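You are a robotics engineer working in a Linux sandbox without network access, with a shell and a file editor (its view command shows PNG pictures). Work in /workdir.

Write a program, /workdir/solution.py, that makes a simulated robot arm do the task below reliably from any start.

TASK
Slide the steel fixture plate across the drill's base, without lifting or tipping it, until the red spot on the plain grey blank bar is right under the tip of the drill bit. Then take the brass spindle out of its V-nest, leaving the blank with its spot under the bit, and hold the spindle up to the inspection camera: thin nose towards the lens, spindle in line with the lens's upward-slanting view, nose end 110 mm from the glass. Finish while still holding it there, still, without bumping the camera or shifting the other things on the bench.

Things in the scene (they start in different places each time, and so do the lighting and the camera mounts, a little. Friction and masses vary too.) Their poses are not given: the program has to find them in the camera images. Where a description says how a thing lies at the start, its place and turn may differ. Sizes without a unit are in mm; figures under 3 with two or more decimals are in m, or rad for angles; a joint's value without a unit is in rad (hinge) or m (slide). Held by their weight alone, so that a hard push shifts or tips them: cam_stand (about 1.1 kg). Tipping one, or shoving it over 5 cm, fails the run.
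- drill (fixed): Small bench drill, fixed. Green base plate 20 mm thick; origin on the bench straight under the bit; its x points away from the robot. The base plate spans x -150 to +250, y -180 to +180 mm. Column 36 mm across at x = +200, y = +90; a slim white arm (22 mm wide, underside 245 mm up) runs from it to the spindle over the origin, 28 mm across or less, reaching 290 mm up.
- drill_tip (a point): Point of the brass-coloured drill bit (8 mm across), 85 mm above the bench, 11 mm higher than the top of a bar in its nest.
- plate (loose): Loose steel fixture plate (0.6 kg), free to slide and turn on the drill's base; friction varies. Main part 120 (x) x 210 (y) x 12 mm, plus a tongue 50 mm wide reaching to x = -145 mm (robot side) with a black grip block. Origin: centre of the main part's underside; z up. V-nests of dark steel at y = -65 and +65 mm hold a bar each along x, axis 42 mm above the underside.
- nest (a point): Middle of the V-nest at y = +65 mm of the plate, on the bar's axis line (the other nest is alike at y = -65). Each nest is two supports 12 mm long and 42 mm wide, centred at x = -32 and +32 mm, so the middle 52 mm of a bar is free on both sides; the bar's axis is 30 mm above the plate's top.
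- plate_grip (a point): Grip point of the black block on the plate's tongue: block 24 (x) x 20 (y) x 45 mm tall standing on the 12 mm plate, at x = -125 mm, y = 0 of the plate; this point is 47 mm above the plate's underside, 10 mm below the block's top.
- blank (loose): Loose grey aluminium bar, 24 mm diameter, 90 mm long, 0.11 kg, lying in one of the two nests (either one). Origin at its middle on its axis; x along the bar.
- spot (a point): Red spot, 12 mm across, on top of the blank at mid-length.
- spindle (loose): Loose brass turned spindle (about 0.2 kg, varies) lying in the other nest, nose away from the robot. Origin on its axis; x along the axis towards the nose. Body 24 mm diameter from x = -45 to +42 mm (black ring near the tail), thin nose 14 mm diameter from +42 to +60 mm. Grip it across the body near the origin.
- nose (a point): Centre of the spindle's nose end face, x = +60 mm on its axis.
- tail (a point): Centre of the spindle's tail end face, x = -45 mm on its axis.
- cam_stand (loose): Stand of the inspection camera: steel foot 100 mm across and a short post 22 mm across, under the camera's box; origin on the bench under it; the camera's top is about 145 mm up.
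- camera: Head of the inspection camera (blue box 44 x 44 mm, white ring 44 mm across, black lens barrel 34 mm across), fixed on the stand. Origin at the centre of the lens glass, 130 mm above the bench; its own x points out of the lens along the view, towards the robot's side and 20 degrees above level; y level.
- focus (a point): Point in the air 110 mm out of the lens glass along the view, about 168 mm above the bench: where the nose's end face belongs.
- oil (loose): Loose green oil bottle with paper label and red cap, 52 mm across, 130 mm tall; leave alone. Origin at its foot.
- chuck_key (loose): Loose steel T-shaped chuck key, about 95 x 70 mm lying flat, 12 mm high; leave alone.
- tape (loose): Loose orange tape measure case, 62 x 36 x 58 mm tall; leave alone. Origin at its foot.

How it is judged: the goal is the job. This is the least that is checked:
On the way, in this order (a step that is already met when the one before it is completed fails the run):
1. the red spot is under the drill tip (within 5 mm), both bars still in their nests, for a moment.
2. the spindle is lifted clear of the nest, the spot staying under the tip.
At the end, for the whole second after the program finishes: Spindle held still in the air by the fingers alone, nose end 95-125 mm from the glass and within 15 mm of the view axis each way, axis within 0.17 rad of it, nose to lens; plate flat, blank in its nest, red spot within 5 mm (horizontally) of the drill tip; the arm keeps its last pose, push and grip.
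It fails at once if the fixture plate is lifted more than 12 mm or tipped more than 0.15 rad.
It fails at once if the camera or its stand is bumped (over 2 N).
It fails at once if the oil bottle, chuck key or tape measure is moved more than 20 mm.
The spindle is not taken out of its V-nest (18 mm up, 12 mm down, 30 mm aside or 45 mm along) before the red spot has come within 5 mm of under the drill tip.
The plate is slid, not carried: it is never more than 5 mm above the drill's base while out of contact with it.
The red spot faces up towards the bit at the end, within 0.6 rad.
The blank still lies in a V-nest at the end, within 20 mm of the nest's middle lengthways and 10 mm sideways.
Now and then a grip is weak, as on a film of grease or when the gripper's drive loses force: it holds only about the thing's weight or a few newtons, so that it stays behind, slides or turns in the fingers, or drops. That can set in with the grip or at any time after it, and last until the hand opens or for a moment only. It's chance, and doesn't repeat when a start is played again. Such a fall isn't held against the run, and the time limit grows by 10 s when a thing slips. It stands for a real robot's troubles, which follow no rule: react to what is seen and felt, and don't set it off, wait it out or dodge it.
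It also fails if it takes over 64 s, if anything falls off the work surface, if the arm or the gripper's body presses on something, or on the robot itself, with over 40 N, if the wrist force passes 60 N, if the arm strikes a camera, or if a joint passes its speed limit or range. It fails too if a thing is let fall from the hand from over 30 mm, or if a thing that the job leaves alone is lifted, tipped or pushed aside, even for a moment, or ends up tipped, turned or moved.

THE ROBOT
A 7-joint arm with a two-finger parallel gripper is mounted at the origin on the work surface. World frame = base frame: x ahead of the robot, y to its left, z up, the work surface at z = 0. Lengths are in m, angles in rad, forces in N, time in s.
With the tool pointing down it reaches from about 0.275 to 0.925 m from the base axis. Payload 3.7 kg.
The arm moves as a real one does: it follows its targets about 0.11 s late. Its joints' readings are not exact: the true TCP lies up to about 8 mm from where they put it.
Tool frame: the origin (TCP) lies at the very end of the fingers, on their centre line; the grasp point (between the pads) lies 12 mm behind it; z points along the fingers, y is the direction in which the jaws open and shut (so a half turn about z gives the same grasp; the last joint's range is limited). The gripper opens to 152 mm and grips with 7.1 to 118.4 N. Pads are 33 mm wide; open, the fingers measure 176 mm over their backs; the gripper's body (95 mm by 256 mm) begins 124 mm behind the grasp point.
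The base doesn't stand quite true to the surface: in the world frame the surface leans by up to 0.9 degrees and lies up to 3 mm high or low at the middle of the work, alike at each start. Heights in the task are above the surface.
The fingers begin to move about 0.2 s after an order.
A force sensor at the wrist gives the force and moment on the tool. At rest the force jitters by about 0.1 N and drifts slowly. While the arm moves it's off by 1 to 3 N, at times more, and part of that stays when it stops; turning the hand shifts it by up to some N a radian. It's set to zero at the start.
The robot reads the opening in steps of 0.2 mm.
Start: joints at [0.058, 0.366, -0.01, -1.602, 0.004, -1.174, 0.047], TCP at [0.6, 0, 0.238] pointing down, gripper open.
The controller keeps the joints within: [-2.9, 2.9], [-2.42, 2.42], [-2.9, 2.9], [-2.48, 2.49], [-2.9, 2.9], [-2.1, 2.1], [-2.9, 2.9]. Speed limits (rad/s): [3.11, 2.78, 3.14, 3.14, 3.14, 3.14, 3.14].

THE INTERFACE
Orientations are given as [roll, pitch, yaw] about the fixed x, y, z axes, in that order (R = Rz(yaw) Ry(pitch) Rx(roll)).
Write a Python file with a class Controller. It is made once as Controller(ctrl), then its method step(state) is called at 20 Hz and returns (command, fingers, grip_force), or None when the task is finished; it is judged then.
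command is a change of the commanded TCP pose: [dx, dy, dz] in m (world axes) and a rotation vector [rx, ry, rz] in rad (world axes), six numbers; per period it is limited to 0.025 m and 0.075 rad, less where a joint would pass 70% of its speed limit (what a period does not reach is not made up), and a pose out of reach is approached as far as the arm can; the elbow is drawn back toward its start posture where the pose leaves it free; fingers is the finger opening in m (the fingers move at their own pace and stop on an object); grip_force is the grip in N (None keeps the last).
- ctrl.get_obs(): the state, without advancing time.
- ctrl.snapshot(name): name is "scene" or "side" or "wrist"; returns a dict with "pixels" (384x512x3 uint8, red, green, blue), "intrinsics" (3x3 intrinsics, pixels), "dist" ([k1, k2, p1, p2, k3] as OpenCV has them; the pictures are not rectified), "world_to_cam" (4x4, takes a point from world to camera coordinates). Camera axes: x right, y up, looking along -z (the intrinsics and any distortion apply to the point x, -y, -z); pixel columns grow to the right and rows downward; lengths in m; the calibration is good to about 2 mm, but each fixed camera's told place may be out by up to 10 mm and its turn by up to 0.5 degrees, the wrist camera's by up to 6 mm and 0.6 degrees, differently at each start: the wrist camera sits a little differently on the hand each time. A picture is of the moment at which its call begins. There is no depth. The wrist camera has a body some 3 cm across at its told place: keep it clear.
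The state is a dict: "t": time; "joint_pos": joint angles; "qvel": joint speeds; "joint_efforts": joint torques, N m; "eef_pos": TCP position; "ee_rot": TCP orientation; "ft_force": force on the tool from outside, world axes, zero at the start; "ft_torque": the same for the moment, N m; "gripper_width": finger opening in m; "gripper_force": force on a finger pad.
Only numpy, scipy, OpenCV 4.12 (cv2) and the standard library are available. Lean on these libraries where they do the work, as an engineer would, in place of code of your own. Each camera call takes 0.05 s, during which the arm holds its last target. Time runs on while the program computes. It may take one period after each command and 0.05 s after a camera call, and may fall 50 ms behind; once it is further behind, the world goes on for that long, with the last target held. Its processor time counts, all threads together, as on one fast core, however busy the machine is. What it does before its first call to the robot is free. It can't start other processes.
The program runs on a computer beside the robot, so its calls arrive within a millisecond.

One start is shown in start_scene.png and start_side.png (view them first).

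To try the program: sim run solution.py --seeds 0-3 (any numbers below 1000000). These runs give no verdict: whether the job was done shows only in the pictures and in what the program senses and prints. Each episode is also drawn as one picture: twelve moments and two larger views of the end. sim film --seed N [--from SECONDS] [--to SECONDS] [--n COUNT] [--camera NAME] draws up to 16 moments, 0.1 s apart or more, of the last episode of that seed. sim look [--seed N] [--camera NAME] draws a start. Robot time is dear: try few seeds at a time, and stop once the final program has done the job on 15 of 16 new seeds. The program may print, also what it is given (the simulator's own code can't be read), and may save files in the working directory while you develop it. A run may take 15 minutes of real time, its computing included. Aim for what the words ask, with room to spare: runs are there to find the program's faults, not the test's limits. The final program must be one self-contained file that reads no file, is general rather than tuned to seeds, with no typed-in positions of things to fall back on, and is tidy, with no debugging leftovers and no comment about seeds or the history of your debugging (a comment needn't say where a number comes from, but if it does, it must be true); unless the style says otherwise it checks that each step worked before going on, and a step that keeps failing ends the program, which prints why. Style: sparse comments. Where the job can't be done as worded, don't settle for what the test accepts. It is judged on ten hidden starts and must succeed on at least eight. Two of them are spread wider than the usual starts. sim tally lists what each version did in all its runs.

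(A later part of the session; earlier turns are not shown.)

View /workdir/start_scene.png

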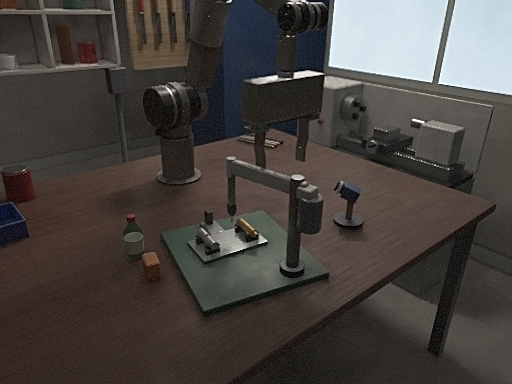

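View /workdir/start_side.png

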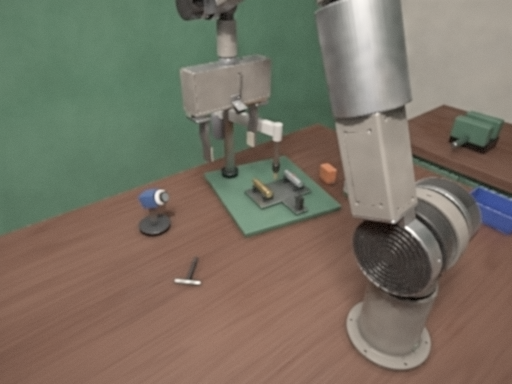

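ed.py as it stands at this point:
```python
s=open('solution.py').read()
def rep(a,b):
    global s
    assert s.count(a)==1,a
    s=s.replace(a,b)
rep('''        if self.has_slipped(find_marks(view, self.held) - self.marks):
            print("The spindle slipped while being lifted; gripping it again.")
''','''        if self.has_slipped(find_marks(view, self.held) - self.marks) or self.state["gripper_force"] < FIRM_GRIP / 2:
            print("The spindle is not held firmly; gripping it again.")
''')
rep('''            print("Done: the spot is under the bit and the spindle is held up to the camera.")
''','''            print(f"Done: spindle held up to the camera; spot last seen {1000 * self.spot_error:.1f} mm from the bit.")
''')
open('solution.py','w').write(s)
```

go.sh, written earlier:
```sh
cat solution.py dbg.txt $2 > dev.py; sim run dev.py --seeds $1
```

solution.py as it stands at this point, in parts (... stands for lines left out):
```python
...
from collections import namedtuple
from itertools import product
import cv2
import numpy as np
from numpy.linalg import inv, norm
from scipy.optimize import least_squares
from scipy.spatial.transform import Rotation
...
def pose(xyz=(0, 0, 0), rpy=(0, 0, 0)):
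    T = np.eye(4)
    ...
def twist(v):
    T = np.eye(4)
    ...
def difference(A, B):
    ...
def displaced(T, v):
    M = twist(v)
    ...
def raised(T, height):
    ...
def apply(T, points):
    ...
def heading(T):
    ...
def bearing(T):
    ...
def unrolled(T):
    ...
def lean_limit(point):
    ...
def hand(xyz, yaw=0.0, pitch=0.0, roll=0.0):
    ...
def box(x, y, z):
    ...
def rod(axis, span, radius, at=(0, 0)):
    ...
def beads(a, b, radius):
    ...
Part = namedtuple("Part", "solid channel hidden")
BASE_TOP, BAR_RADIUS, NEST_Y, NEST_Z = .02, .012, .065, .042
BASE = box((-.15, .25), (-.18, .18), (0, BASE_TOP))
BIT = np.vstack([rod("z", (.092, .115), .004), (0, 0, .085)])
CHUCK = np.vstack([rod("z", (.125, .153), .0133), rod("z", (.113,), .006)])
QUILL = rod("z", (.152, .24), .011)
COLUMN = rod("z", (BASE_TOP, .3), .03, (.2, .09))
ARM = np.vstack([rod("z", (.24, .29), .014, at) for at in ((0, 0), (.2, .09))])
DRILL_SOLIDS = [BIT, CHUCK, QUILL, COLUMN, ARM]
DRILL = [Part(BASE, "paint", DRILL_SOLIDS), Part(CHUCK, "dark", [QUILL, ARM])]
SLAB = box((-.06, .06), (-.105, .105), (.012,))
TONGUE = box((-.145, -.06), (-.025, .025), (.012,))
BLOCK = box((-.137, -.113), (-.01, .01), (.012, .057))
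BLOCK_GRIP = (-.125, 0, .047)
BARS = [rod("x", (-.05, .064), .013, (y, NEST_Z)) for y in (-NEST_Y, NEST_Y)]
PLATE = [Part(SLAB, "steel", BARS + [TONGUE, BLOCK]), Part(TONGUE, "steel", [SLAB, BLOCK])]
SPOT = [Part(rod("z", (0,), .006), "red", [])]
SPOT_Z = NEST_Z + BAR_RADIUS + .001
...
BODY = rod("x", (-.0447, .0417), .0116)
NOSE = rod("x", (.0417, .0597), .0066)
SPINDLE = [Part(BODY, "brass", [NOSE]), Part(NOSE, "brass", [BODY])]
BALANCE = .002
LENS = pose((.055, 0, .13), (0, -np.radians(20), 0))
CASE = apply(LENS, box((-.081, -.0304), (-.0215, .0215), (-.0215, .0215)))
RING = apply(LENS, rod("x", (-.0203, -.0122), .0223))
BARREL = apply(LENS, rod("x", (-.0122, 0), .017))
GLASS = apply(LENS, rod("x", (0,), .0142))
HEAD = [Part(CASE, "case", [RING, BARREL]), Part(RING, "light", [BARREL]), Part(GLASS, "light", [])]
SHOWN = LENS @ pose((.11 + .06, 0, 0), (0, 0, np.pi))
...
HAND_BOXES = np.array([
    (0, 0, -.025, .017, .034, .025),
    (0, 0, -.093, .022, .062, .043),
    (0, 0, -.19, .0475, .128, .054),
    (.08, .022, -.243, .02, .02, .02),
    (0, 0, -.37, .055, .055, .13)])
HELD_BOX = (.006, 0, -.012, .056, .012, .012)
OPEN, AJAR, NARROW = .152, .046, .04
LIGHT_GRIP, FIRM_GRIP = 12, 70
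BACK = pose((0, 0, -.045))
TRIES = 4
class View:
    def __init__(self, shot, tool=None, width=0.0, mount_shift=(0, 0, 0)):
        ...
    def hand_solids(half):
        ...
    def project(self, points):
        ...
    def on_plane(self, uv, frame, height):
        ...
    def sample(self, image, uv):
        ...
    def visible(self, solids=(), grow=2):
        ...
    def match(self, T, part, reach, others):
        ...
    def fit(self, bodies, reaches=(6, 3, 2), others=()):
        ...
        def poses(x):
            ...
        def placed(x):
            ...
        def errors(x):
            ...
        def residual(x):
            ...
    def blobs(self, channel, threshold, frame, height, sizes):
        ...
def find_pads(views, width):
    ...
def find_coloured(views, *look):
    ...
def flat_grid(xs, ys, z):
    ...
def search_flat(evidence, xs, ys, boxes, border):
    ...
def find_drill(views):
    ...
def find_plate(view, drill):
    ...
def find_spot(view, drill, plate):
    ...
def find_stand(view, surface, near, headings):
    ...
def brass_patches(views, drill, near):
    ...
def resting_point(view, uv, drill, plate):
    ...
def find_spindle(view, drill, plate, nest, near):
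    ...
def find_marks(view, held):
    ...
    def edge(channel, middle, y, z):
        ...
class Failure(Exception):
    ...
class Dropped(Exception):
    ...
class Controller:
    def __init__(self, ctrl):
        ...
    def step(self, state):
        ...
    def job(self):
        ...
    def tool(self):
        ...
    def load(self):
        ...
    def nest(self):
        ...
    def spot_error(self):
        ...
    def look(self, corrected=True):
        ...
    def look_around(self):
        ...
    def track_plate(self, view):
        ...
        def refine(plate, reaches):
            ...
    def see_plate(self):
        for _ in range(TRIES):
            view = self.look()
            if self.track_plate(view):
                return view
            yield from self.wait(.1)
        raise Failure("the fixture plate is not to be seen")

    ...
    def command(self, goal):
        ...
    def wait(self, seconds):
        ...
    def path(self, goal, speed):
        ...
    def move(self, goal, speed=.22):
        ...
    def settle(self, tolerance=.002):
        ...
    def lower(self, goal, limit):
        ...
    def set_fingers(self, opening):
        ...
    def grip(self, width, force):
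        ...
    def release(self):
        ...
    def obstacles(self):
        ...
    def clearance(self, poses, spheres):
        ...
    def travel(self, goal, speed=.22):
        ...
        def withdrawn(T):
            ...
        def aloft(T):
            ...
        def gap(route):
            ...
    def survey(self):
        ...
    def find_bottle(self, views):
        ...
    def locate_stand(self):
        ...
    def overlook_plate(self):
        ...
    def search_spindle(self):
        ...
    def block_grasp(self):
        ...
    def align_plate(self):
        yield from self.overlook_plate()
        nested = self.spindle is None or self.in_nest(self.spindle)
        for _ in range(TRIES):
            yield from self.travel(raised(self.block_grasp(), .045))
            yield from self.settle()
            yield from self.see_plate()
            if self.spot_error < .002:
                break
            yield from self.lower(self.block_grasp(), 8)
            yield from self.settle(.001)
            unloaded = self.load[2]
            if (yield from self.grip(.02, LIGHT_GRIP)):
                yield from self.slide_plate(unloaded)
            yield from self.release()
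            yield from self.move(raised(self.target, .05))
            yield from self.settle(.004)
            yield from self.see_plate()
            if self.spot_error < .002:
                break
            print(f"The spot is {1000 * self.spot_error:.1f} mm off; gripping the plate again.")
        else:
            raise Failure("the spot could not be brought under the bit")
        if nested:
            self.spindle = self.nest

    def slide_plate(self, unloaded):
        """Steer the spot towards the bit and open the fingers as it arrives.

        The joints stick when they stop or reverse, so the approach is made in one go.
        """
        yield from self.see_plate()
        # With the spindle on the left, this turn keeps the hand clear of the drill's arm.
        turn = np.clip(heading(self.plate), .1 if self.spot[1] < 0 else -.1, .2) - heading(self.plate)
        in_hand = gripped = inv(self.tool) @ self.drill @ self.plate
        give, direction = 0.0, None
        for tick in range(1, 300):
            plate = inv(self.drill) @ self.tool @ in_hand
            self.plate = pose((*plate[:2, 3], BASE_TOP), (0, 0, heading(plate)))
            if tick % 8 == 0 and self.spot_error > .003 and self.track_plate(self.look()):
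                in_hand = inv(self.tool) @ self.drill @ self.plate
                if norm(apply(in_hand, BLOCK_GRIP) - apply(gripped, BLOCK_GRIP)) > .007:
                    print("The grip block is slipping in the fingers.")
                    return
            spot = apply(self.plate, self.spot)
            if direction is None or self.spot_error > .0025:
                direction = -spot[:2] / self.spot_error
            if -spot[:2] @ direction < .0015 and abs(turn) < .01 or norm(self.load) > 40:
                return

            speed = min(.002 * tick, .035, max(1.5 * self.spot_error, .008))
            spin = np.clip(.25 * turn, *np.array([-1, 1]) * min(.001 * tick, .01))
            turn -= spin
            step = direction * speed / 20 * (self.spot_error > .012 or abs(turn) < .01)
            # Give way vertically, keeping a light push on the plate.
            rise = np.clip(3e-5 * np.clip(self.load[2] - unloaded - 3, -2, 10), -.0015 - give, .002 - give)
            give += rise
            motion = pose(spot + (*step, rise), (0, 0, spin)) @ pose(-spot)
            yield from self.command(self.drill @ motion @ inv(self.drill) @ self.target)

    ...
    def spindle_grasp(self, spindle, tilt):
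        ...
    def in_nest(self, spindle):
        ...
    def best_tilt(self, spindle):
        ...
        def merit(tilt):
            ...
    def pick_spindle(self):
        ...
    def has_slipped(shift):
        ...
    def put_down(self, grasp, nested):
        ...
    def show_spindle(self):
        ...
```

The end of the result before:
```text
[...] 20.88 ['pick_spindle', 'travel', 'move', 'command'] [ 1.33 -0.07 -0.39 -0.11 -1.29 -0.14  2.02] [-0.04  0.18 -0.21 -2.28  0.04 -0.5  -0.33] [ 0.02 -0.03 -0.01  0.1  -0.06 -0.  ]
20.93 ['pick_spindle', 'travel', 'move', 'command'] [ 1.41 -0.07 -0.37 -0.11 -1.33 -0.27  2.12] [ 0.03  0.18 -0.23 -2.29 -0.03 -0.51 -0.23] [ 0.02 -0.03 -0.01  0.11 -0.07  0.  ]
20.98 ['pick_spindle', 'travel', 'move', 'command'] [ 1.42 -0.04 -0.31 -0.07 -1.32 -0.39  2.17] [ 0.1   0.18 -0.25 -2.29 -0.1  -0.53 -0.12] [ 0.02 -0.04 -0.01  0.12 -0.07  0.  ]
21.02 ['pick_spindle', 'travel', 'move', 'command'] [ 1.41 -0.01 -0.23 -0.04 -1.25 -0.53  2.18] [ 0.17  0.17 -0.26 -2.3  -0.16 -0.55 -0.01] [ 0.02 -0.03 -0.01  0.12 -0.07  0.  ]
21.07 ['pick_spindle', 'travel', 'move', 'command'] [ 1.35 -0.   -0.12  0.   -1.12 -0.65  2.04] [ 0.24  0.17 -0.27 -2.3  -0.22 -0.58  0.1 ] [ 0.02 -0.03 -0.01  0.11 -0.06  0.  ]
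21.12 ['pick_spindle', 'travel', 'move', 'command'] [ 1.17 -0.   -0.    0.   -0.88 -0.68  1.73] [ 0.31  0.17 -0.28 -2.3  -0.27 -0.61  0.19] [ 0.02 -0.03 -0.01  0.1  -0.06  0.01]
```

```bash
cd /workdir && cat > st.py <<'E'
import pickle,sys,numpy as np
np.set_printoptions(precision=1,suppress=True,linewidth=220,floatmode='fixed')
from solution import *
for k in map(int,sys.argv[1:]):
    sh,log=pickle.load(open(f'd/r{k:03d}.pkl','rb'))
    D=[s[3]['drill'] for s in sh if s[3]['drill'] is not None and s[1]['t']<16][-1]
    idx=[i for i,l in enumerate(log) if 'slide_plate' in l[2]]
    for seg in np.split(idx,np.flatnonzero(np.diff(idx)>1)+1):
        g=seg[0]-14
        z=lambda p:apply(inv(D),np.array(p))[2]*1e3
        z0=z(log[g][0]['eef_pos']); f0=log[g][0]['ft_force'][2]
        S=np.linspace(seg[0],seg[-1],12).astype(int)
        print(k,'n',len(seg),'err0 %.1f'%(z0-z(log[g][1][:3,3])))
        print('   dz ',np.array([z(log[i][0]['eef_pos'])-z0 for i in S]))
        print('   tgt',np.array([z(log[i][1][:3,3])-z0 for i in S]))
        print('   Fz ',np.array([log[i][0]['ft_force'][2]-f0 for i in S]))
E
python3 st.py 14 15 16 17 18 19 20 21 22 23
```

```text
14 n 55 err0 -0.0
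   dz  [ 0.7  0.7 -0.2 -0.9 -0.9 -0.8 -1.0 -1.0 -0.6  2.2 -0.4 -0.8]
   tgt [-0.1 -0.8 -1.3 -0.3 -0.8 -1.7 -1.8 -0.5 -0.3 -1.2 -2.0 -1.9]
   Fz  [-4.1 -3.4 15.6  3.2 -2.3 -2.7  6.0 16.3 -3.0 -3.9 -2.4  1.4]
15 n 61 err0 0.7
   dz  [-0.5 -0.5 -0.5 -2.6 -2.9 -2.6 -2.9 -3.3 -3.3 -3.3 -3.3 -3.3]
   tgt [-0.9 -1.3 -1.8 -2.3 -2.9 -3.6 -3.9 -4.0 -4.0 -4.0 -4.0 -4.0]
   Fz  [-1.5  1.1 -1.6  0.5 -1.2  1.1  1.4  1.1 -0.2 -0.7 -1.4 -1.3]
16 n 55 err0 -0.1
   dz  [ 0.7  0.7 -0.2 -0.9 -0.8 -0.7 -1.0 -1.0 -0.6  2.3 -0.3 -0.8]
   tgt [-0.1 -0.8 -1.3 -0.2 -0.8 -1.6 -1.8 -0.4 -0.3 -1.2 -2.0 -1.9]
   Fz  [-3.9 -3.5 14.8  3.3 -2.5 -3.1  6.9 16.6 -2.9 -3.6 -2.2  1.7]
16 n 11 err0 0.2
   dz  [-0.1 -0.1  0.0  0.1  0.1  0.0 -0.0 -0.1 -0.1 -0.1 -0.1 -0.1]
   tgt [-0.4 -0.4 -0.5 -0.7 -0.9 -1.1 -1.3 -1.4 -1.3 -1.2 -1.1 -1.1]
   Fz  [-3.0 -3.0 -3.6 -3.6 -3.4 -3.5 -3.3 -1.1  4.5  5.4  5.2  3.3]
17 n 77 err0 0.7
   dz  [-0.5 -0.6 -0.8 -1.8 -1.2 -0.9 -1.8 -1.9 -2.0 -2.1 -2.1 -2.1]
   tgt [-0.9 -2.0 -2.0  0.0 -0.7 -1.9 -3.2 -4.0 -4.0 -3.0 -0.9  1.0]
   Fz  [-3.9 -3.7 19.9 11.1 -4.0 -4.8 -3.9 -4.0 -0.7 19.2 19.3  5.3]
17 n 16 err0 0.6
   dz  [-0.4 -0.4 -0.4 -0.4 -0.4 -0.6 -0.9 -0.9 -0.9 -0.9 -0.8 -0.3]
   tgt [-0.8 -1.0 -1.2 -1.5 -1.7 -1.4 -0.8 -0.5 -0.2  0.1 -0.1 -0.4]
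   Fz  [-4.2 -4.0 -3.6 -3.7 -3.2 16.0 19.8 20.1 20.0  3.3 -2.9 -4.5]
18 n 56 err0 0.8
   dz  [ 0.1  0.0 -0.6 -0.5  0.1 -0.5 -0.6  1.0  0.5 -0.3 -0.3 -0.3]
   tgt [-0.9 -1.0  0.2 -0.0 -0.8 -1.6 -0.1 -0.5 -1.4 -1.2 -1.2 -1.2]
   Fz  [-1.8  5.8 13.7 -2.8 -2.7 -0.5 20.7 -4.7 -2.6  5.7  7.9  4.5]
19 n 46 err0 -0.5
   dz  [ 0.8  0.9  0.8  0.6  3.0  1.2 -0.0 -0.2 -0.2 -0.2 -0.2 -0.1]
   tgt [ 0.4  0.2 -0.0 -0.3 -0.5 -0.7 -0.9 -0.9 -0.9 -0.9 -0.9 -0.9]
   Fz  [-4.7 -4.9 -4.5 -4.4 -4.4 -2.5 -2.2 -2.3 -2.0 -2.1 -2.3 -2.3]
20 n 58 err0 -0.3
   dz  [-0.2 -0.2  0.2  1.2  4.6  2.8  1.4  1.0  0.6  0.3  0.0 -0.1]
   tgt [ 0.6  1.9  1.6  1.3  1.1  0.7  0.4  0.0 -0.3 -0.6 -0.9 -1.2]
   Fz  [23.5  8.5 -4.6 -4.5 -5.4 -2.4 -1.7 -1.8 -2.2 -2.2 -2.4  2.8]
21 n 58 err0 0.6
   dz  [-0.1 -0.3 -1.0 -1.5 -2.0 -1.8 -0.1  1.7  1.8  1.5  1.4  1.2]
   tgt [-0.3  1.2  1.4  1.4  1.4  1.4  1.1  0.8  0.5  0.2 -0.1 -0.5]
   Fz  [12.7 24.5 23.9 23.9 20.3  8.8 -4.9 -4.9 -5.0 -5.2 -5.1 -5.3]
22 n 59 err0 0.4
   dz  [-0.1 -0.1 -0.2 -0.4  0.1  1.4  1.2  0.7  0.1  0.3  0.7  0.5]
   tgt [-0.1  1.3  1.6  1.5  1.2  0.9  0.6  0.3 -0.1 -0.4 -0.7 -1.0]
   Fz  [18.2  8.9 24.7  6.5 -3.1 -4.3 -5.0 -4.9 -3.5 -4.6 -5.0 -4.8]
23 n 74 err0 -0.7
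   dz  [ 1.2  1.2  0.8  0.3 -0.1 -0.1 -0.1 -0.1 -0.1 -0.1 -0.1 -0.1]
   tgt [ 0.6  0.2 -0.2 -0.5 -0.8 -0.8 -0.8 -0.8 -0.8 -0.8 -0.8 -0.8]
   Fz  [-4.6 -4.5 -3.2 -2.8 -2.1 -2.5 -1.5 -1.2 -1.3 -1.7 -1.0 -1.8]
```

```bash
cd /workdir && cat > ed.py <<'E'
s=open('solution.py').read()
def rep(a,b):
    global s
    assert s.count(a)==1,a
    s=s.replace(a,b)
rep('''            # Give way vertically, keeping a light push on the plate.
            rise = np.clip(3e-5 * np.clip(self.load[2] - unloaded - 3, -2, 10), -.0015 - give, .002 - give)
''','''            # Keep a light push on the plate, never aiming above the height at which it was gripped.
            rise = np.clip(3e-5 * np.clip(self.load[2] - unloaded - 3, -3, 6), -.002 - give, -give)
''')
rep('''        for _ in range(TRIES):
            yield from self.travel(raised(self.block_grasp(), .045))
            yield from self.settle()
            yield from self.see_plate()
            if self.spot_error < .002:
''','''        for tolerance in np.linspace(.002, .0028, TRIES):
            yield from self.travel(raised(self.block_grasp(), .045))
            yield from self.settle()
            yield from self.see_plate()
            if self.spot_error < tolerance:
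''')
rep('''            if self.spot_error < .002:
''','''            if self.spot_error < tolerance:
''')
rep("speed = min(.002 * tick, .035,","speed = min(.0015 * tick, .028,")
open('solution.py','w').write(s)
E
python3 ed.py; sh go.sh 12 | grep -v -e marks -e stand; sh go.sh 102| grep -v -e marks -e stand;  sh go.sh 100| grep -v -e marks -e stand; python3 st.py 24 25 26
```

```text
seed 12: ran (32.82 s, 0.28 s of it while the program computed)
  peaks (forces smoothed over 0.04 s; joint_speed as a share of its limit): {'wrist_N': 26.04, 'joint_speed': 0.41}
  printed:
       9.7 plate True D [ 0.5545 -0.1452 -0.0006] -0.14 P [-0.0089 -0.0152] -0.114 spot [-1.7 50.4] seen
       10.8 plate True D [ 0.5553 -0.1451 -0.0009] -0.14 P [-0.0089 -0.0153] -0.116 spot [-1.5 49.9] seen
       18.9 plate True D [ 0.5551 -0.1454 -0.0008] -0.14 P [-0.0028 -0.0649] -0.031 spot [0.1 0.9] seen
       tilt [0.   0.23] gap 0.018 bottle [-0.0549 -0.279 ]
       21.4 plate True D [ 0.5535 -0.1447  0.0003] -0.14 P [-0.0035 -0.0652] -0.033 spot [-0.2  0.4] seen
       25.8 plate True D [ 0.5535 -0.1447  0.0002] -0.14 P [-0.0036 -0.0653] -0.031 spot [-0.5  0.3] seen
    Done: spindle held up to the camera; spot last seen 0.6 mm from the bit.
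       end t 31.3 log 24 ms [-2.   1.5  6. ] Fmax {'align_plate': 27, 'pick_spindle': 4, 'show_spindle': 5} q4min -2.31 q6max -0.32
seed 12 drawn, picture: /workdir/pics/film_47_12.png
1 run
seed 102: ran (34.91 s, 0.26 s of it while the program computed)
  peaks (forces smoothed over 0.04 s; joint_speed as a share of its limit): {'wrist_N': 27.87, 'joint_speed': 0.41}
  printed:
       9.4 plate True D [ 0.5175 -0.1839 -0.0002] -0.35 P [ 0.0066 -0.0018] 0.020 spot [ 3.7 64.5] seen
       10.6 plate True D [ 0.5181 -0.1827 -0.0005] -0.35 P [ 0.0064 -0.0021] 0.022 spot [ 4.  63.7] seen
       20.2 plate True D [ 0.5171 -0.1833 -0.0019] -0.35 P [ 0.0163 -0.0632] 0.268 spot [-1.4 -0. ] seen
       tilt [0.   0.25] gap 0.022 bottle None
       22.3 plate True D [ 0.5154 -0.1833  0.0005] -0.35 P [ 0.0148 -0.0636] 0.262 spot [-1.7 -0.8] seen
       26.9 plate True D [ 0.516  -0.1833  0.0002] -0.35 P [ 0.0145 -0.0636] 0.264 spot [-1.9 -0.7] seen
    Done: spindle held up to the camera; spot last seen 2.1 mm from the bit.
       end t 33.4 log 25 ms [-2.5   0.75 -4.  ] Fmax {'align_plate': 29, 'pick_spindle': 5, 'show_spindle': 6} q4min -2.33 q6max -0.31
seed 102 drawn, picture: /workdir/pics/film_48_102.png
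1 run
seed 100: ran (33.39 s, 0.29 s of it while the program computed)
  peaks (forces smoothed over 0.04 s; joint_speed as a share of its limit): {'wrist_N': 27.33, 'joint_speed': 0.41}
  printed:
       9.0 plate True D [ 0.5442 -0.1494 -0.0003] -0.19 P [ 0.0105 -0.0081] 0.005 spot [11.4 57.4] seen
       10.1 plate True D [ 0.5447 -0.1483 -0.0007] -0.18 P [ 0.0105 -0.0084] 0.008 spot [11.4 57.7] seen
       19.0 plate True D [ 0.5449 -0.1489 -0.0014] -0.18 P [ 0.0084 -0.0656] 0.153 spot [ 0.  -0.1] seen
       tilt [0.   0.25] gap 0.023 bottle [-0.0273 -0.24  ]
       21.0 plate True D [ 0.543  -0.1471 -0.0016] -0.18 P [ 0.008  -0.0655] 0.148 spot [-0.3 -0.3] seen
       25.4 plate True D [ 0.5431 -0.1474 -0.0015] -0.18 P [ 0.0079 -0.0654] 0.148 spot [-0.2 -0.5] seen
    Done: spindle held up to the camera; spot last seen 0.5 mm from the bit.
       end t 31.9 log 26 ms [2.75 1.5  2.  ] Fmax {'align_plate': 28, 'pick_spindle': 11, 'show_spindle': 6} q4min -2.29 q6max -0.33
seed 100 drawn, picture: /workdir/pics/film_49_100.png
1 run
24 n 63 err0 0.6
   dz  [-0.1 -0.4 -1.3 -1.8 -2.3 -2.4 -1.6 -0.4 -0.9 -1.4 -1.9 -1.8]
   tgt [-0.6 -0.6 -0.6 -0.6 -0.6 -0.6 -0.9 -1.4 -1.9 -2.4 -2.6 -2.6]
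   Fz  [12.3 24.4 23.4 23.9 25.0 10.1 -3.9 -4.4 -4.7 -4.0 -4.3 -4.0]
25 n 89 err0 0.8
   dz  [-0.0 -0.1 -0.7 -1.7 -2.9 -3.4 -4.5 -4.6 -0.9  0.1 -1.5 -1.6]
   tgt [-0.9 -0.8 -0.8 -0.8 -0.8 -0.8 -0.7 -0.6 -1.1 -1.7 -2.3 -2.3]
   Fz  [-0.2 27.2 26.4 26.0 25.9 21.5 25.6  7.3 -5.0 -5.4 -4.4 -4.6]
26 n 76 err0 0.4
   dz  [-0.1 -0.2 -0.5 -1.1 -1.5 -1.7 -2.0 -2.9 -3.0  0.6 -0.7 -1.0]
   tgt [-0.4 -0.4 -0.4 -0.5 -0.5 -0.5 -0.5 -0.5 -0.5 -1.2 -1.8 -2.4]
   Fz  [18.0 26.8 24.3 24.0 21.2 23.6 23.1 25.7  2.8 -4.7 -4.6 -4.5]
```

```bash
cd /workdir && cat > jq.py <<'E'
import pickle,sys,numpy as np
np.set_printoptions(precision=1,suppress=True,linewidth=220,floatmode='fixed')
from solution import *
for k in map(int,sys.argv[1:]):
    sh,log=pickle.load(open(f'd/r{k:03d}.pkl','rb'))
    idx=[i for i,l in enumerate(log) if 'slide_plate' in l[2]]
    seg=np.split(idx,np.flatnonzero(np.diff(idx)>1)+1)[0]
    g=seg[0]-14; q0=np.array(log[g][0]['joint_pos']); p0=np.array(log[g][0]['eef_pos'])
    print(k,q0)
    for i in list(range(g-24,g,6))+list(seg[::4]):
        st,T=log[i][:2]
        print('%.2f'%st['t'],'q',(st['joint_pos']-q0)*1e3,'p',(st['eef_pos']-p0)*1e3,'tg',(T[:3,3]-p0)*1e3,'Fz %.0f'%st['ft_force'][2],'tau',np.array(st['joint_efforts'])[[1,3]])
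E
python3 jq.py 25 26 20 19
```

```text
25 [-0.0  0.3 -0.3 -2.3  0.2 -0.3 -0.1]
11.91 q [  7.9  -9.4  -8.1   4.9  -7.1 -15.1   7.4] p [-0.3 -0.1  4.7] tg [-0.6  0.0  0.7] Fz -0 tau [-1.8 -0.2]
12.21 q [ 0.1 -0.1 -0.2  0.1 -0.2 -0.5  0.3] p [-0.1  0.0  0.0] tg [-0.6  0.1 -0.8] Fz -0 tau [-1.5 -0.4]
12.51 q [ 0.0  0.0  0.0 -0.0  0.0  0.0 -0.0] p [-0.0  0.0 -0.0] tg [-0.6  0.1 -0.8] Fz 0 tau [-0.3 -0.6]
12.81 q [ 0.0  0.0  0.0 -0.0 -0.0  0.0 -0.0] p [-0.0  0.0 -0.0] tg [-0.6  0.1 -0.8] Fz 0 tau [ 0.8 -0.6]
13.81 q [-0.0  0.0 -0.0 -0.0  0.0 -0.0  0.1] p [-0.0  0.0 -0.0] tg [-0.6 -0.0 -0.9] Fz -0 tau [ 4.6 -0.6]
14.06 q [-0.7  0.0  0.0  0.0  0.0 -0.0 -1.2] p [-0.1 -0.3 -0.0] tg [-1.0 -1.0 -1.2] Fz 1 tau [ 8.1 -1.7]
14.31 q [-6.7 -0.1  2.9  0.2  1.7  0.0 -6.9] p [-0.1 -1.2 -0.1] tg [-1.9 -3.0 -0.7] Fz 27 tau [-0.2 -2.5]
14.51 q [-14.4  -0.1   5.5   0.2   2.7   0.7 -14.8] p [-0.4 -3.1 -0.3] tg [-3.3 -6.2 -0.7] Fz 25 tau [-8.8 -3.9]
14.76 q [-31.4  -0.2  10.4   0.3   4.9   1.7 -29.4] p [-1.4 -7.6 -0.5] tg [ -5.1 -10.5  -0.6] Fz 26 tau [-19.9  -6.1]
14.96 q [-47.1  -0.1  15.1   0.3   7.3   1.7 -43.9] p [ -2.6 -11.6  -0.9] tg [ -7.3 -15.6  -0.5] Fz 25 tau [-33.1  -8.1]
15.21 q [-72.4  -0.1  22.2   0.3  10.9   1.7 -65.2] p [ -4.9 -18.0  -1.4] tg [ -9.4 -20.8  -0.4] Fz 26 tau [-45.6 -10.0]
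15.41 q [-90.2  -0.1  27.6   0.3  13.8   1.7 -81.5] p [ -6.5 -22.4  -1.8] tg [-11.3 -26.0  -0.3] Fz 27 tau [-55.2  -9.7]
15.66 q [-115.9   -0.2   34.9    0.3   17.6    1.8 -103.2] p [ -8.9 -28.9  -2.4] tg [-13.0 -31.4  -0.3] Fz 26 tau [-63.4  -8.8]
15.86 q [-133.8   -0.2   40.3    0.3   20.6    1.8 -119.5] p [-10.6 -33.2  -2.8] tg [-14.4 -36.8  -0.2] Fz 24 tau [-63.8  -5.4]
16.11 q [-159.8   -1.5   47.5    0.3   24.2    1.7 -141.1] p [-13.0 -39.9  -2.8] tg [-15.6 -42.2  -0.0] Fz 22 tau [-60.0  -0.8]
16.31 q [-177.2   -1.7   53.1    0.3   27.4    1.8 -156.9] p [-14.5 -44.0  -3.0] tg [-16.5 -47.8   0.1] Fz 24 tau [-58.0   6.0]
16.56 q [-202.2   -1.7   60.4    0.4   31.1    0.2 -177.5] p [-17.6 -49.8  -3.6] tg [-17.1 -53.3   0.2] Fz 26 tau [-54.4  14.4]
16.76 q [-219.1   -1.7   65.4    2.4   33.7   -4.4 -192.7] p [-19.4 -53.5  -3.8] tg [-17.1 -58.9   0.4] Fz 21 tau [-45.2  17.9]
17.01 q [-243.0   -1.6   71.8    6.5   36.6  -10.5 -211.5] p [-21.4 -59.5  -3.6] tg [-16.8 -64.5   0.5] Fz 7 tau [-33.2  22.4]
17.21 q [-259.0   -1.6   76.3   12.0   38.9  -18.0 -224.2] p [-21.8 -63.5  -2.9] tg [-16.1 -70.1   0.4] Fz -4 tau [-28.7  27.9]
17.46 q [-282.0   -1.5   83.0   26.3   41.8  -25.1 -241.0] p [-16.7 -72.4   0.3] tg [-16.2 -75.6   0.2] Fz -5 tau [-22.9  26.1]
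17.66 q [-297.5   -1.5   87.9   30.8   44.5  -28.1 -255.2] p [-16.2 -76.8   1.1] tg [-17.3 -80.1  -0.0] Fz -5 tau [-13.0  27.1]
17.91 q [-315.8   -1.5   93.4   33.7   47.5  -29.4 -270.1] p [-16.9 -81.9   1.5] tg [-18.4 -83.2  -0.3] Fz -5 tau [ 2.0 26.8]
18.11 q [-324.5    0.2   96.2   34.3   49.3  -29.6 -278.5] p [-17.9 -84.0   0.7] tg [-19.3 -85.4  -0.6] Fz -5 tau [-3.9 26.6]
18.36 q [-334.3    1.9   99.3   34.9   51.0  -29.6 -286.7] p [-19.0 -86.3  -0.0] tg [-19.8 -87.1  -0.9] Fz -4 tau [-3.2 26.5]
18.56 q [-339.2    2.2  100.9   35.4   51.9  -29.7 -291.1] p [-19.3 -87.6  -0.1] tg [-20.2 -88.6  -0.8] Fz -5 tau [-3.0 26.8]
18.76 q [-344.9    2.4  102.6   36.5   52.6  -31.1 -295.8] p [-19.8 -89.0  -0.1] tg [-20.6 -90.2  -0.8] Fz -5 tau [-2.8 26.6]
26 [-0.1  0.3 -0.2 -2.3  0.2 -0.3 -0.3]
11.44 q [ 10.9  -8.5 -12.2   6.1  -5.9 -15.4   3.8] p [-0.1 -0.5  5.2] tg [-0.4 -0.4  1.1] Fz 0 tau [-3.7  0.2]
11.74 q [ 2.7 -0.1 -3.3  1.0 -0.0 -1.0 -2.6] p [ 0.1 -0.4  0.4] tg [-0.4 -0.4 -0.4] Fz -0 tau [-3.3 -0.0]
12.04 q [ 1.8 -0.0 -2.1  0.6 -0.0 -0.3 -2.6] p [ 0.1 -0.3  0.3] tg [-0.4 -0.4 -0.4] Fz 0 tau [-5.0 -0.2]
12.34 q [ 0.9  0.0 -1.0  0.3 -0.0 -0.2 -2.6] p [ 0.1 -0.1  0.1] tg [-0.4 -0.4 -0.4] Fz 0 tau [-8.4 -0.2]
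13.34 q [-1.5 -0.1  2.3 -0.4 -4.7 -0.1  2.6] p [-0.1 -0.1 -0.1] tg [-0.4 -0.5 -0.4] Fz 18 tau [-24.6  -0.9]
13.59 q [-2.6 -0.1  3.2 -0.3 -5.0 -0.1  2.8] p [-0.0 -0.2 -0.1] tg [-0.8 -1.4 -0.4] Fz 26 tau [-26.9  -1.5]
13.84 q [-8.6 -0.2  6.3 -0.2 -5.0  0.1  1.4] p [ 0.1 -1.3 -0.3] tg [-1.6 -3.5 -0.4] Fz 26 tau [-31.8  -2.7]
14.04 q [-16.6  -0.2   9.0  -0.2  -5.0   1.2  -5.5] p [-0.0 -3.7 -0.3] tg [-2.9 -6.7 -0.3] Fz 25 tau [-39.5  -4.3]
14.29 q [-33.0  -0.1  14.1  -0.1  -5.0   1.8 -18.7] p [-1.0 -8.4 -0.6] tg [ -4.7 -11.0  -0.3] Fz 24 tau [-49.4  -6.6]
14.49 q [-48.1  -0.1  18.7  -0.1  -5.0   1.8 -32.2] p [ -2.1 -12.7  -0.9] tg [ -6.7 -16.2  -0.2] Fz 24 tau [-60.3  -8.3]
14.74 q [-72.2  -0.8  25.3  -0.7  -5.0   1.9 -52.1] p [ -4.4 -19.8  -1.1] tg [ -8.6 -21.5  -0.1] Fz 22 tau [-61.6  -7.0]
14.94 q [-89.1  -2.0  30.1  -1.4  -5.0   1.8 -67.2] p [ -6.2 -24.6  -1.1] tg [-10.2 -26.8  -0.1] Fz 21 tau [-61.9  -5.5]
15.19 q [-113.2   -3.1   36.8   -1.4   -1.9    1.8  -87.0] p [ -8.1 -31.3  -1.1] tg [-11.8 -32.2   0.0] Fz 22 tau [-61.4  -3.5]
15.39 q [-129.7   -3.7   41.8   -1.4    0.8    1.8 -102.0] p [ -9.3 -35.6  -1.1] tg [-13.3 -37.6   0.1] Fz 23 tau [-60.8  -0.8]
15.64 q [-153.5   -4.2   48.3   -1.4    3.9    1.8 -121.6] p [-11.5 -42.3  -1.3] tg [-14.6 -43.0   0.2] Fz 23 tau [-60.9   2.7]
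15.84 q [-169.7   -4.4   53.2   -1.3    6.4    0.1 -136.1] p [-13.5 -46.2  -1.6] tg [-15.5 -48.6   0.3] Fz 27 tau [-58.2   8.7]
16.09 q [-192.8   -4.4   59.5   -1.3    9.1   -3.0 -154.8] p [-16.9 -51.9  -2.2] tg [-15.7 -54.1   0.4] Fz 26 tau [-51.8  17.5]
16.29 q [-207.9   -4.3   63.6    1.6   10.6   -9.0 -167.8] p [-18.4 -55.6  -2.1] tg [-14.9 -59.7   0.5] Fz 13 tau [-35.8  21.1]
16.54 q [-228.5   -4.2   68.3    9.2   15.2  -19.4 -183.3] p [-18.8 -61.1  -1.1] tg [-13.7 -64.5   0.4] Fz -3 tau [-20.6  27.6]
16.74 q [-239.8   -4.2   71.7   19.4   19.7  -24.4 -193.0] p [-14.1 -65.6   1.4] tg [-13.5 -67.8   0.1] Fz -5 tau [ 2.2 26.9]
16.99 q [-251.6   -1.0   75.7   23.9   22.7  -26.5 -202.9] p [-13.4 -69.0   0.9] tg [-14.3 -69.7  -0.2] Fz -4 tau [-6.4 27.0]
17.19 q [-256.8   -0.4   77.7   24.1   24.1  -26.5 -207.9] p [-13.8 -70.2   0.6] tg [-15.2 -71.0  -0.5] Fz -4 tau [-4.3 25.6]
17.44 q [-263.8   -0.3   80.0   24.1   25.5  -26.5 -213.6] p [-14.5 -71.8   0.4] tg [-16.2 -72.3  -0.9] Fz -4 tau [-4.1 21.3]
20 [-0.2  0.4 -0.1 -2.2  0.2 -0.4 -0.5]
13.03 q [ 13.4  -7.0 -16.7   7.4   6.1 -14.1  -6.3] p [ 0.4 -0.5  5.8] tg [ 0.1 -0.3  1.7] Fz 0 tau [-10.1   1.5]
13.32 q [ 6.9 -0.0 -8.8  2.5  7.9 -1.3 -8.2] p [ 0.6 -0.3  1.1] tg [ 0.1 -0.3  0.3] Fz 0 tau [-9.7  1.3]
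13.62 q [ 4.4 -0.0 -5.6  1.5  7.9 -0.3 -7.0] p [0.7 0.2 0.7] tg [ 0.1 -0.3  0.3] Fz 0 tau [-16.6   1.1]
13.93 q [ 2.1 -0.0 -2.6  0.7  4.9  0.0 -2.9] p [0.4 0.3 0.3] tg [ 0.1 -0.3  0.3] Fz 0 tau [-27.4   1.1]
14.93 q [-3.8 -0.1  5.0 -0.6 -5.8  1.1  4.5] p [ 0.4 -0.3 -0.2] tg [ 0.1 -0.4  0.6] Fz 24 tau [-66.4  -0.9]
15.18 q [-5.0 -0.1  6.3 -0.6 -7.2  1.2  5.4] p [ 0.5 -0.4 -0.3] tg [ 0.4 -1.7  1.8] Fz 23 tau [-77.5   2.0]
15.43 q [-11.1  -0.7   8.7  -0.8  -9.1   1.2   5.4] p [ 0.0 -2.4 -0.1] tg [ 1.0 -4.7  1.9] Fz -4 tau [-83.1  11.8]
15.62 q [-19.9  -2.0  11.1  -0.7  -9.4  -2.9  -0.2] p [-2.1 -4.8  0.1] tg [ 2.1 -9.1  1.7] Fz -4 tau [-78.2  30.0]
15.88 q [-36.0  -1.9  16.1  10.0  -9.5  -9.0 -11.3] p [  2.0 -11.5   2.8] tg [  3.5 -15.2   1.6] Fz -4 tau [-52.1  28.1]
16.07 q [-49.8  -1.9  20.5  18.3  -9.4 -13.3 -22.3] p [  5.0 -17.2   4.9] tg [  4.7 -22.1   1.4] Fz -5 tau [-6.0 29.4]
16.32 q [-71.2   5.4  26.6  28.6  -9.4 -17.8 -37.4] p [  6.6 -25.8   3.8] tg [  5.7 -29.0   1.3] Fz -2 tau [-12.7  27.6]
16.52 q [-85.3  11.0  30.8  35.0  -9.4 -22.2 -48.6] p [  6.7 -31.0   2.4] tg [  6.9 -35.9   1.2] Fz -2 tau [-9.8 28.6]
16.77 q [-105.6   16.9   36.2   45.1   -9.4  -27.5  -62.5] p [  8.0 -39.4   1.9] tg [  8.2 -42.7   1.0] Fz -2 tau [-12.7  27.7]
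16.98 q [-118.1   20.4   39.9   52.0   -9.4  -31.9  -72.0] p [  9.0 -44.5   1.8] tg [  9.5 -48.3   0.9] Fz -2 tau [-10.3  28.5]
17.23 q [-132.3   24.9   43.9   60.1   -9.4  -35.7  -81.3] p [ 10.3 -50.6   1.5] tg [ 10.3 -52.1   0.7] Fz -2 tau [-13.2  27.8]
17.43 q [-138.4   26.8   46.0   63.5   -9.4  -37.9  -85.7] p [ 10.9 -52.9   1.4] tg [ 11.0 -54.7   0.5] Fz -2 tau [-11.1  28.5]
17.68 q [-145.3   29.2   48.3   67.4   -9.4  -39.3  -89.7] p [ 11.7 -55.8   1.1] tg [ 11.3 -56.6   0.3] Fz -2 tau [-12.7  28.1]
17.88 q [-148.7   30.1   49.7   68.9   -9.4  -40.0  -92.0] p [ 11.9 -57.0   1.0] tg [ 11.6 -58.2   0.1] Fz -2 tau [-11.4  28.4]
18.07 q [-152.9   31.3   51.2   70.9   -9.4  -40.6  -94.3] p [ 12.3 -58.7   0.9] tg [ 11.7 -59.8  -0.1] Fz 1 tau [-10.3  27.6]
19 [-0.4  0.4 -0.1 -2.1  0.3 -0.5 -0.8]
13.48 q [ 10.8  -0.7 -13.9   4.0  10.1  -4.4  -9.9] p [ 0.4 -0.3  1.9] tg [ 0.0 -0.2  0.5] Fz 0 tau [-11.6   1.6]
13.78 q [ 7.4  0.0 -9.5  2.5 10.1 -1.6 -9.9] p [0.7 0.1 1.1] tg [ 0.0 -0.2  0.5] Fz 0 tau [-15.2   1.4]
14.08 q [ 4.7 -0.0 -6.0  1.5 10.0 -1.0 -5.7] p [0.8 0.7 0.6] tg [ 0.0 -0.2  0.5] Fz 0 tau [-25.5   1.3]
14.38 q [ 2.2 -0.0 -2.8  0.7  3.3 -0.5 -2.5] p [0.2 0.1 0.3] tg [ 0.0 -0.2  0.5] Fz 0 tau [-40.6   1.3]
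15.38 q [-4.4 -3.0  5.7 -1.8 -5.0  0.4  4.7] p [-0.0  0.1  0.8] tg [ 0.0 -0.3  0.5] Fz -5 tau [-82.9   2.8]
15.63 q [-6.2 -3.5  7.3 -1.9 -6.0  0.3  5.0] p [ 0.0 -0.2  0.9] tg [ 0.0 -1.7  0.2] Fz -5 tau [-80.5   4.4]
15.88 q [-12.8  -3.5  10.0  -1.9  -6.9   0.3   3.6] p [-0.7 -2.1  0.8] tg [ 0.0 -4.7  0.1] Fz -4 tau [-66.5  13.0]
16.08 q [-20.5  -3.5  12.3  -1.9  -7.3   0.3  -2.7] p [-1.9 -4.6  0.7] tg [ 0.2 -9.3 -0.1] Fz -4 tau [-38.9  30.3]
16.33 q [-35.5  -2.2  15.9   8.7  -8.0   0.2 -12.8] p [  2.3 -13.6   3.3] tg [  0.2 -15.5  -0.2] Fz -4 tau [-6.4 27.8]
16.53 q [-48.5   4.6  19.5  16.2  -8.0  -7.5 -23.7] p [  1.4 -17.9   1.5] tg [ -0.3 -22.4  -0.2] Fz -2 tau [-11.0  28.4]
16.78 q [-67.4  10.7  23.5  24.9  -8.0 -14.0 -36.7] p [  0.3 -25.5   0.5] tg [ -0.3 -27.9  -0.3] Fz -2 tau [-12.9  27.6]
16.98 q [-76.1  13.1  25.8  29.6  -8.0 -17.9 -43.2] p [  0.3 -28.9   0.4] tg [ -0.2 -31.8  -0.2] Fz -2 tau [-10.8  28.4]
17.23 q [-85.6  15.8  28.3  35.1 -10.0 -21.3 -48.9] p [  0.4 -33.3   0.5] tg [ -0.0 -34.5  -0.2] Fz -2 tau [-12.3  27.9]
17.43 q [-89.9  16.7  29.8  37.5 -10.5 -23.1 -51.5] p [  0.5 -35.0   0.6] tg [  0.0 -36.3  -0.1] Fz -2 tau [-11.1  28.3]
17.68 q [-95.0  17.9  31.4  40.1 -11.3 -24.7 -53.9] p [  0.6 -37.1   0.6] tg [  0.1 -37.9  -0.1] Fz -2 tau [-11.9  28.2]
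17.88 q [-98.1  18.6  32.6  41.7 -11.9 -25.9 -55.5] p [  0.6 -38.4   0.7] tg [  0.2 -39.5  -0.0] Fz -2 tau [-11.3  28.4]
```

```bash
cd /workdir && python3 - <<'E'
import pickle,numpy as np
np.set_printoptions(precision=3,suppress=True,linewidth=220,floatmode='fixed')
from solution import *
for k in (25,26,21):
    sh,log=pickle.load(open(f'd/r{k:03d}.pkl','rb'))
    idx=[i for i,l in enumerate(log) if 'slide_plate' in l[2]][::8]
    print(k,'w  ',np.array([log[i][0]['gripper_width']*1e3 for i in idx]))
    print('   tool',np.array([heading(pose(rpy=log[i][0]['ee_rot'])) for i in idx]))
    t0,t1=log[idx[0]][0]['t'],log[idx[-1]][0]['t']
    print('   plate',np.array([heading(s[3]['plate']) for s in sh if t0<s[1]['t']<t1+3]))
E
```

```text
25 w   [20.097 19.894 20.503 21.518 22.533 23.142 24.157 24.360 24.157 24.157 24.157 24.157]
   tool [-0.324 -0.323 -0.321 -0.320 -0.320 -0.321 -0.321 -0.322 -0.325 -0.324 -0.324 -0.324]
   plate [0.023 0.028 0.054 0.103 0.159 0.204 0.247 0.278 0.262 0.269 0.270]
26 w   [20.097 20.097 20.706 21.315 21.518 22.127 22.736 22.736 22.736 22.736]
   tool [-0.174 -0.176 -0.173 -0.168 -0.166 -0.167 -0.167 -0.171 -0.174 -0.174]
   plate [0.008 0.015 0.040 0.085 0.095 0.118 0.154 0.158 0.150 0.153]
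21 w   [19.894 20.097 20.706 20.909 20.706 20.706 20.706 20.706]
   tool [-0.252 -0.240 -0.231 -0.226 -0.232 -0.232 -0.232 -0.232]
   plate [-0.109 -0.095 -0.056 -0.033 -0.044 -0.051 -0.049]
```

```bash
cd /workdir && cat > ed.py <<'E'
s=open('solution.py').read()
def rep(a,b):
    global s
    assert s.count(a)==1,a
    s=s.replace(a,b)
rep('''            # Keep a light push on the plate, never aiming above the height at which it was gripped.
            rise = np.clip(3e-5 * np.clip(self.load[2] - unloaded - 3, -3, 6), -.002 - give, -give)
''','''            # Give way vertically, so as neither to lean on the plate nor to pull it up.
            rise = np.clip(4e-5 * np.clip(self.load[2] - unloaded - 1, -6, 8), -.0015 - give, .0015 - give)
''')
rep("speed = min(.0015 * tick, .028,","speed = min(.0015 * tick, .03,")
open('solution.py','w').write(s)
E
python3 ed.py; cat >> st.py <<'E'
        zz=np.array([z(log[i][0]['eef_pos']) for i in range(seg[0]-8,seg[-1]+5)])
        print('   rise %.1f wmax %.1f'%((zz-np.minimum.accumulate(zz)).max(),max(log[i][0]['gripper_width'] for i in seg)*1e3))
E
for s in 12 102 100; do sh go.sh $s | grep -v -e marks -e stand; done; python3 st.py 27 28 29; python3 st.py 14 15 17 18 19 20 21 22 23 24 25 26 | grep rise
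```

```text
seed 12: ran (32.61 s, 0.26 s of it while the program computed)
  peaks (forces smoothed over 0.04 s; joint_speed as a share of its limit): {'wrist_N': 26.29, 'joint_speed': 0.41}
  printed:
       9.7 plate True D [ 0.5545 -0.1452 -0.0006] -0.14 P [-0.0088 -0.0152] -0.114 spot [-1.8 50.5] seen
       10.8 plate True D [ 0.5551 -0.145  -0.0008] -0.13 P [-0.0086 -0.0153] -0.117 spot [-1.2 50. ] seen
       18.8 plate True D [ 0.5551 -0.1454 -0.0007] -0.14 P [-0.0033 -0.0648] -0.044 spot [0.4 0.7] seen
       tilt [0.   0.23] gap 0.018 bottle [-0.0548 -0.279 ]
       21.2 plate True D [ 0.5535 -0.1445  0.0002] -0.14 P [-0.004  -0.0655] -0.047 spot [-0.   0.2] seen
       25.6 plate True D [ 0.5535 -0.1447  0.0001] -0.14 P [-0.0042 -0.0653] -0.045 spot [-0.1  0.1] seen
    Done: spindle held up to the camera; spot last seen 0.2 mm from the bit.
       end t 31.1 log 27 ms [-2.   1.5  6. ] Fmax {'align_plate': 26, 'pick_spindle': 11, 'show_spindle': 5} q4min -2.31 q6max -0.33
seed 12 drawn, picture: /workdir/pics/film_50_12.png
1 run
seed 102: ran (49.37 s, 0.27 s of it while the program computed)
  peaks (forces smoothed over 0.04 s; joint_speed as a share of its limit): {'wrist_N': 27.41, 'joint_speed': 0.41}
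  printed:
       9.5 plate True D [ 0.5175 -0.1838 -0.0003] -0.35 P [ 0.0067 -0.0019] 0.020 spot [ 4.4 63.3] seen
       10.6 plate True D [ 0.518  -0.1827 -0.0006] -0.35 P [ 0.0064 -0.0021] 0.022 spot [ 4.  63.9] seen
       19.8 plate True D [ 0.5171 -0.1832 -0.0018] -0.35 P [ 0.0117 -0.066 ] 0.191 spot [-1.4 -1.7] seen
    The spot is 2.2 mm off; gripping the plate again.
       20.7 plate True D [ 0.5173 -0.1831 -0.002 ] -0.35 P [ 0.0116 -0.0663] 0.189 spot [-1.7 -1.8] seen
       26.1 plate True D [ 0.517  -0.1835 -0.0021] -0.35 P [ 0.0118 -0.0642] 0.189 spot [-1.3  0. ] seen
       tilt [0.   0.25] gap 0.022 bottle None
       28.7 plate True D [ 0.5155 -0.1831  0.0004] -0.35 P [ 0.0105 -0.0645] 0.184 spot [-1.4 -0.9] seen
    The spindle is not held firmly; gripping it again.
       tilt [0.   0.23] gap 0.024 bottle None
       36.6 plate True D [ 0.5158 -0.183  -0.0001] -0.35 P [ 0.0103 -0.0648] 0.186 spot [-1.9 -0.7] seen
       41.3 plate True D [ 0.5163 -0.1833  0.    ] -0.35 P [ 0.0098 -0.0637] 0.191 spot [-2.3  0.2] seen
    Done: spindle held up to the camera; spot last seen 2.3 mm from the bit.
       end t 47.9 log 28 ms [-2.5   0.75 -4.  ] Fmax {'align_plate': 29, 'pick_spindle': 16, 'show_spindle': 6} q4min -2.33 q6max -0.31
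seed 102 drawn, picture: /workdir/pics/film_51_102.png
1 run
seed 100: ran (41.59 s, 0.29 s of it while the program computed)
  peaks (forces smoothed over 0.04 s; joint_speed as a share of its limit): {'wrist_N': 27.48, 'joint_speed': 0.41}
  printed:
       9.0 plate True D [ 0.5444 -0.1493 -0.0004] -0.18 P [ 0.0104 -0.0083] 0.004 spot [11.1 57.6] seen
       10.1 plate True D [ 0.5446 -0.1483 -0.0008] -0.18 P [ 0.0106 -0.0084] 0.007 spot [11.3 57.6] seen
       19.2 plate True D [ 0.5447 -0.1489 -0.0016] -0.19 P [ 0.0062 -0.0691] 0.043 spot [ 4.8 -2.9] seen
    The spot is 5.6 mm off; gripping the plate again.
       19.9 plate True D [ 0.5443 -0.1489 -0.0017] -0.18 P [ 0.0062 -0.0691] 0.043 spot [ 4.7 -3. ] seen
       26.4 plate True D [ 0.5451 -0.1487 -0.0012] -0.18 P [ 0.0021 -0.0688] 0.022 spot [ 2.1 -2.5] seen
    The spot is 3.3 mm off; gripping the plate again.
       27.4 plate True D [ 0.5447 -0.1488 -0.0012] -0.19 P [ 0.0024 -0.0685] 0.025 spot [ 2.4 -2.3] seen
       33.0 plate True D [ 0.545  -0.1486 -0.0009] -0.18 P [ 0.002 -0.069] 0.021 spot [ 2.5 -3. ] seen
    The spot is 3.9 mm off; gripping the plate again.
       33.6 plate True D [ 0.5446 -0.1489 -0.0013] -0.19 P [ 0.0025 -0.0687] 0.020 spot [ 2.4 -2.4] seen
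       40.1 plate True D [ 0.545  -0.1486 -0.0012] -0.18 P [ 0.0003 -0.0686] 0.001 spot [ 1.9 -2.2] seen
    The spot is 2.9 mm off; gripping the plate again.
    Stopped: the spot could not be brought under the bit
       end t 40.1 log 29 ms [2.75 1.5  2.  ] Fmax {'align_plate': 28, 'pick_spindle': 0, 'show_spindle': 0} q4min -2.30 q6max -0.33
seed 100 drawn, picture: /workdir/pics/film_52_100.png
1 run
27 n 60 err0 0.6
   dz  [-0.1 -0.3 -1.0 -1.6 -2.0 -2.0 -1.2  0.8  0.3 -1.5 -1.3 -1.3]
   tgt [-0.2  0.9  0.9  0.9  0.9  0.9  0.5 -0.6 -1.8 -2.1 -2.1 -2.1]
   Fz  [12.7 24.2 24.0 24.2 24.7 14.4 -3.6 -4.9 -4.6 -2.6 -3.2 -3.7]
   rise 3.2 wmax 21.1
28 n 83 err0 0.8
   dz  [-0.0 -0.1 -0.3 -1.3 -1.7 -1.9 -2.4 -3.3 -2.1  0.7 -0.5 -0.7]
   tgt [-0.8 -0.2  0.7  0.7  0.7  0.8  0.8  0.9  0.5 -1.3 -1.9 -1.8]
   Fz  [-0.2 21.1 25.5 23.9 15.3 19.6 25.1 19.8 -3.9 -5.7 -5.3 -5.0]
   rise 4.1 wmax 23.3
28 n 6 err0 0.2
   dz  [0.0 0.0 0.0 0.1 0.1 0.1 0.1 0.0 0.0 0.0 0.0 0.1]
   tgt [-0.3 -0.3 -0.3 -0.5 -0.5 -0.7 -0.7 -0.8 -0.8 -0.9 -0.9 -1.1]
   Fz  [-2.7 -2.7 -2.7 -2.9 -2.9 -2.7 -2.7 -2.5 -2.5 -2.4 -2.4 -2.7]
   rise 0.0 wmax 20.1
29 n 80 err0 0.4
   dz  [-0.1 -0.1 -0.5 -0.7 -0.8 -0.9 -1.0 -1.1 -1.3 -1.5 -1.5 -0.1]
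   tgt [-0.1  1.1  1.1  1.0  0.9  0.9  0.9  0.9  0.9  0.9  0.9  0.3]
   Fz  [18.7  7.4 25.1  6.2  7.4  7.4 11.7 17.8 24.1 25.4 13.0 -3.4]
   rise 3.0 wmax 20.9
29 n 25 err0 -1.0
   dz  [-0.1 -0.1 -0.1 -0.1 -0.2 -0.2 -0.5 -0.8 -1.3 -1.6 -1.7 -1.7]
   tgt [1.0 1.0 1.4 2.1 2.5 2.5 2.5 2.5 2.5 2.5 2.5 2.5]
   Fz  [ 0.7  0.7 12.9 19.4 22.7 24.2 23.3 23.9 22.8 24.1 18.3 19.3]
   rise 0.0 wmax 20.1
29 n 10 err0 -1.0
   dz  [-0.0 -0.0 -0.0 -0.0 -0.0 -0.0 -0.0 -0.1 -0.3 -0.5 -0.8 -1.0]
   tgt [1.0 1.0 1.0 1.0 1.0 1.0 1.0 1.0 1.0 1.0 0.9 0.9]
   Fz  [0.1 0.1 1.1 1.0 0.8 0.9 0.9 0.9 0.8 0.8 0.5 1.1]
   rise 0.0 wmax 20.1
29 n 24 err0 -1.0
   dz  [-0.0 -0.0 -0.0 -0.1 -0.1 -0.1 -0.1 -0.3 -0.6 -0.8 -1.0 -1.4]
   tgt [1.0 0.9 1.0 1.6 2.2 2.5 2.5 2.5 2.5 2.5 2.5 2.5]
   Fz  [-0.0  0.2  2.3 18.3 22.9 23.3 23.3 25.9 24.2 24.0 26.0 24.5]
   rise 0.0 wmax 20.1
   rise 3.5 wmax 20.1
   rise 1.0 wmax 20.1
   rise 1.2 wmax 20.5
   rise 1.0 wmax 20.1
   rise 3.0 wmax 20.1
   rise 3.3 wmax 20.1
   rise 5.4 wmax 20.1
   rise 3.8 wmax 21.1
   rise 1.8 wmax 20.3
   rise 1.2 wmax 19.9
   rise 2.3 wmax 21.3
   rise 4.8 wmax 24.4
   rise 3.7 wmax 22.9
```

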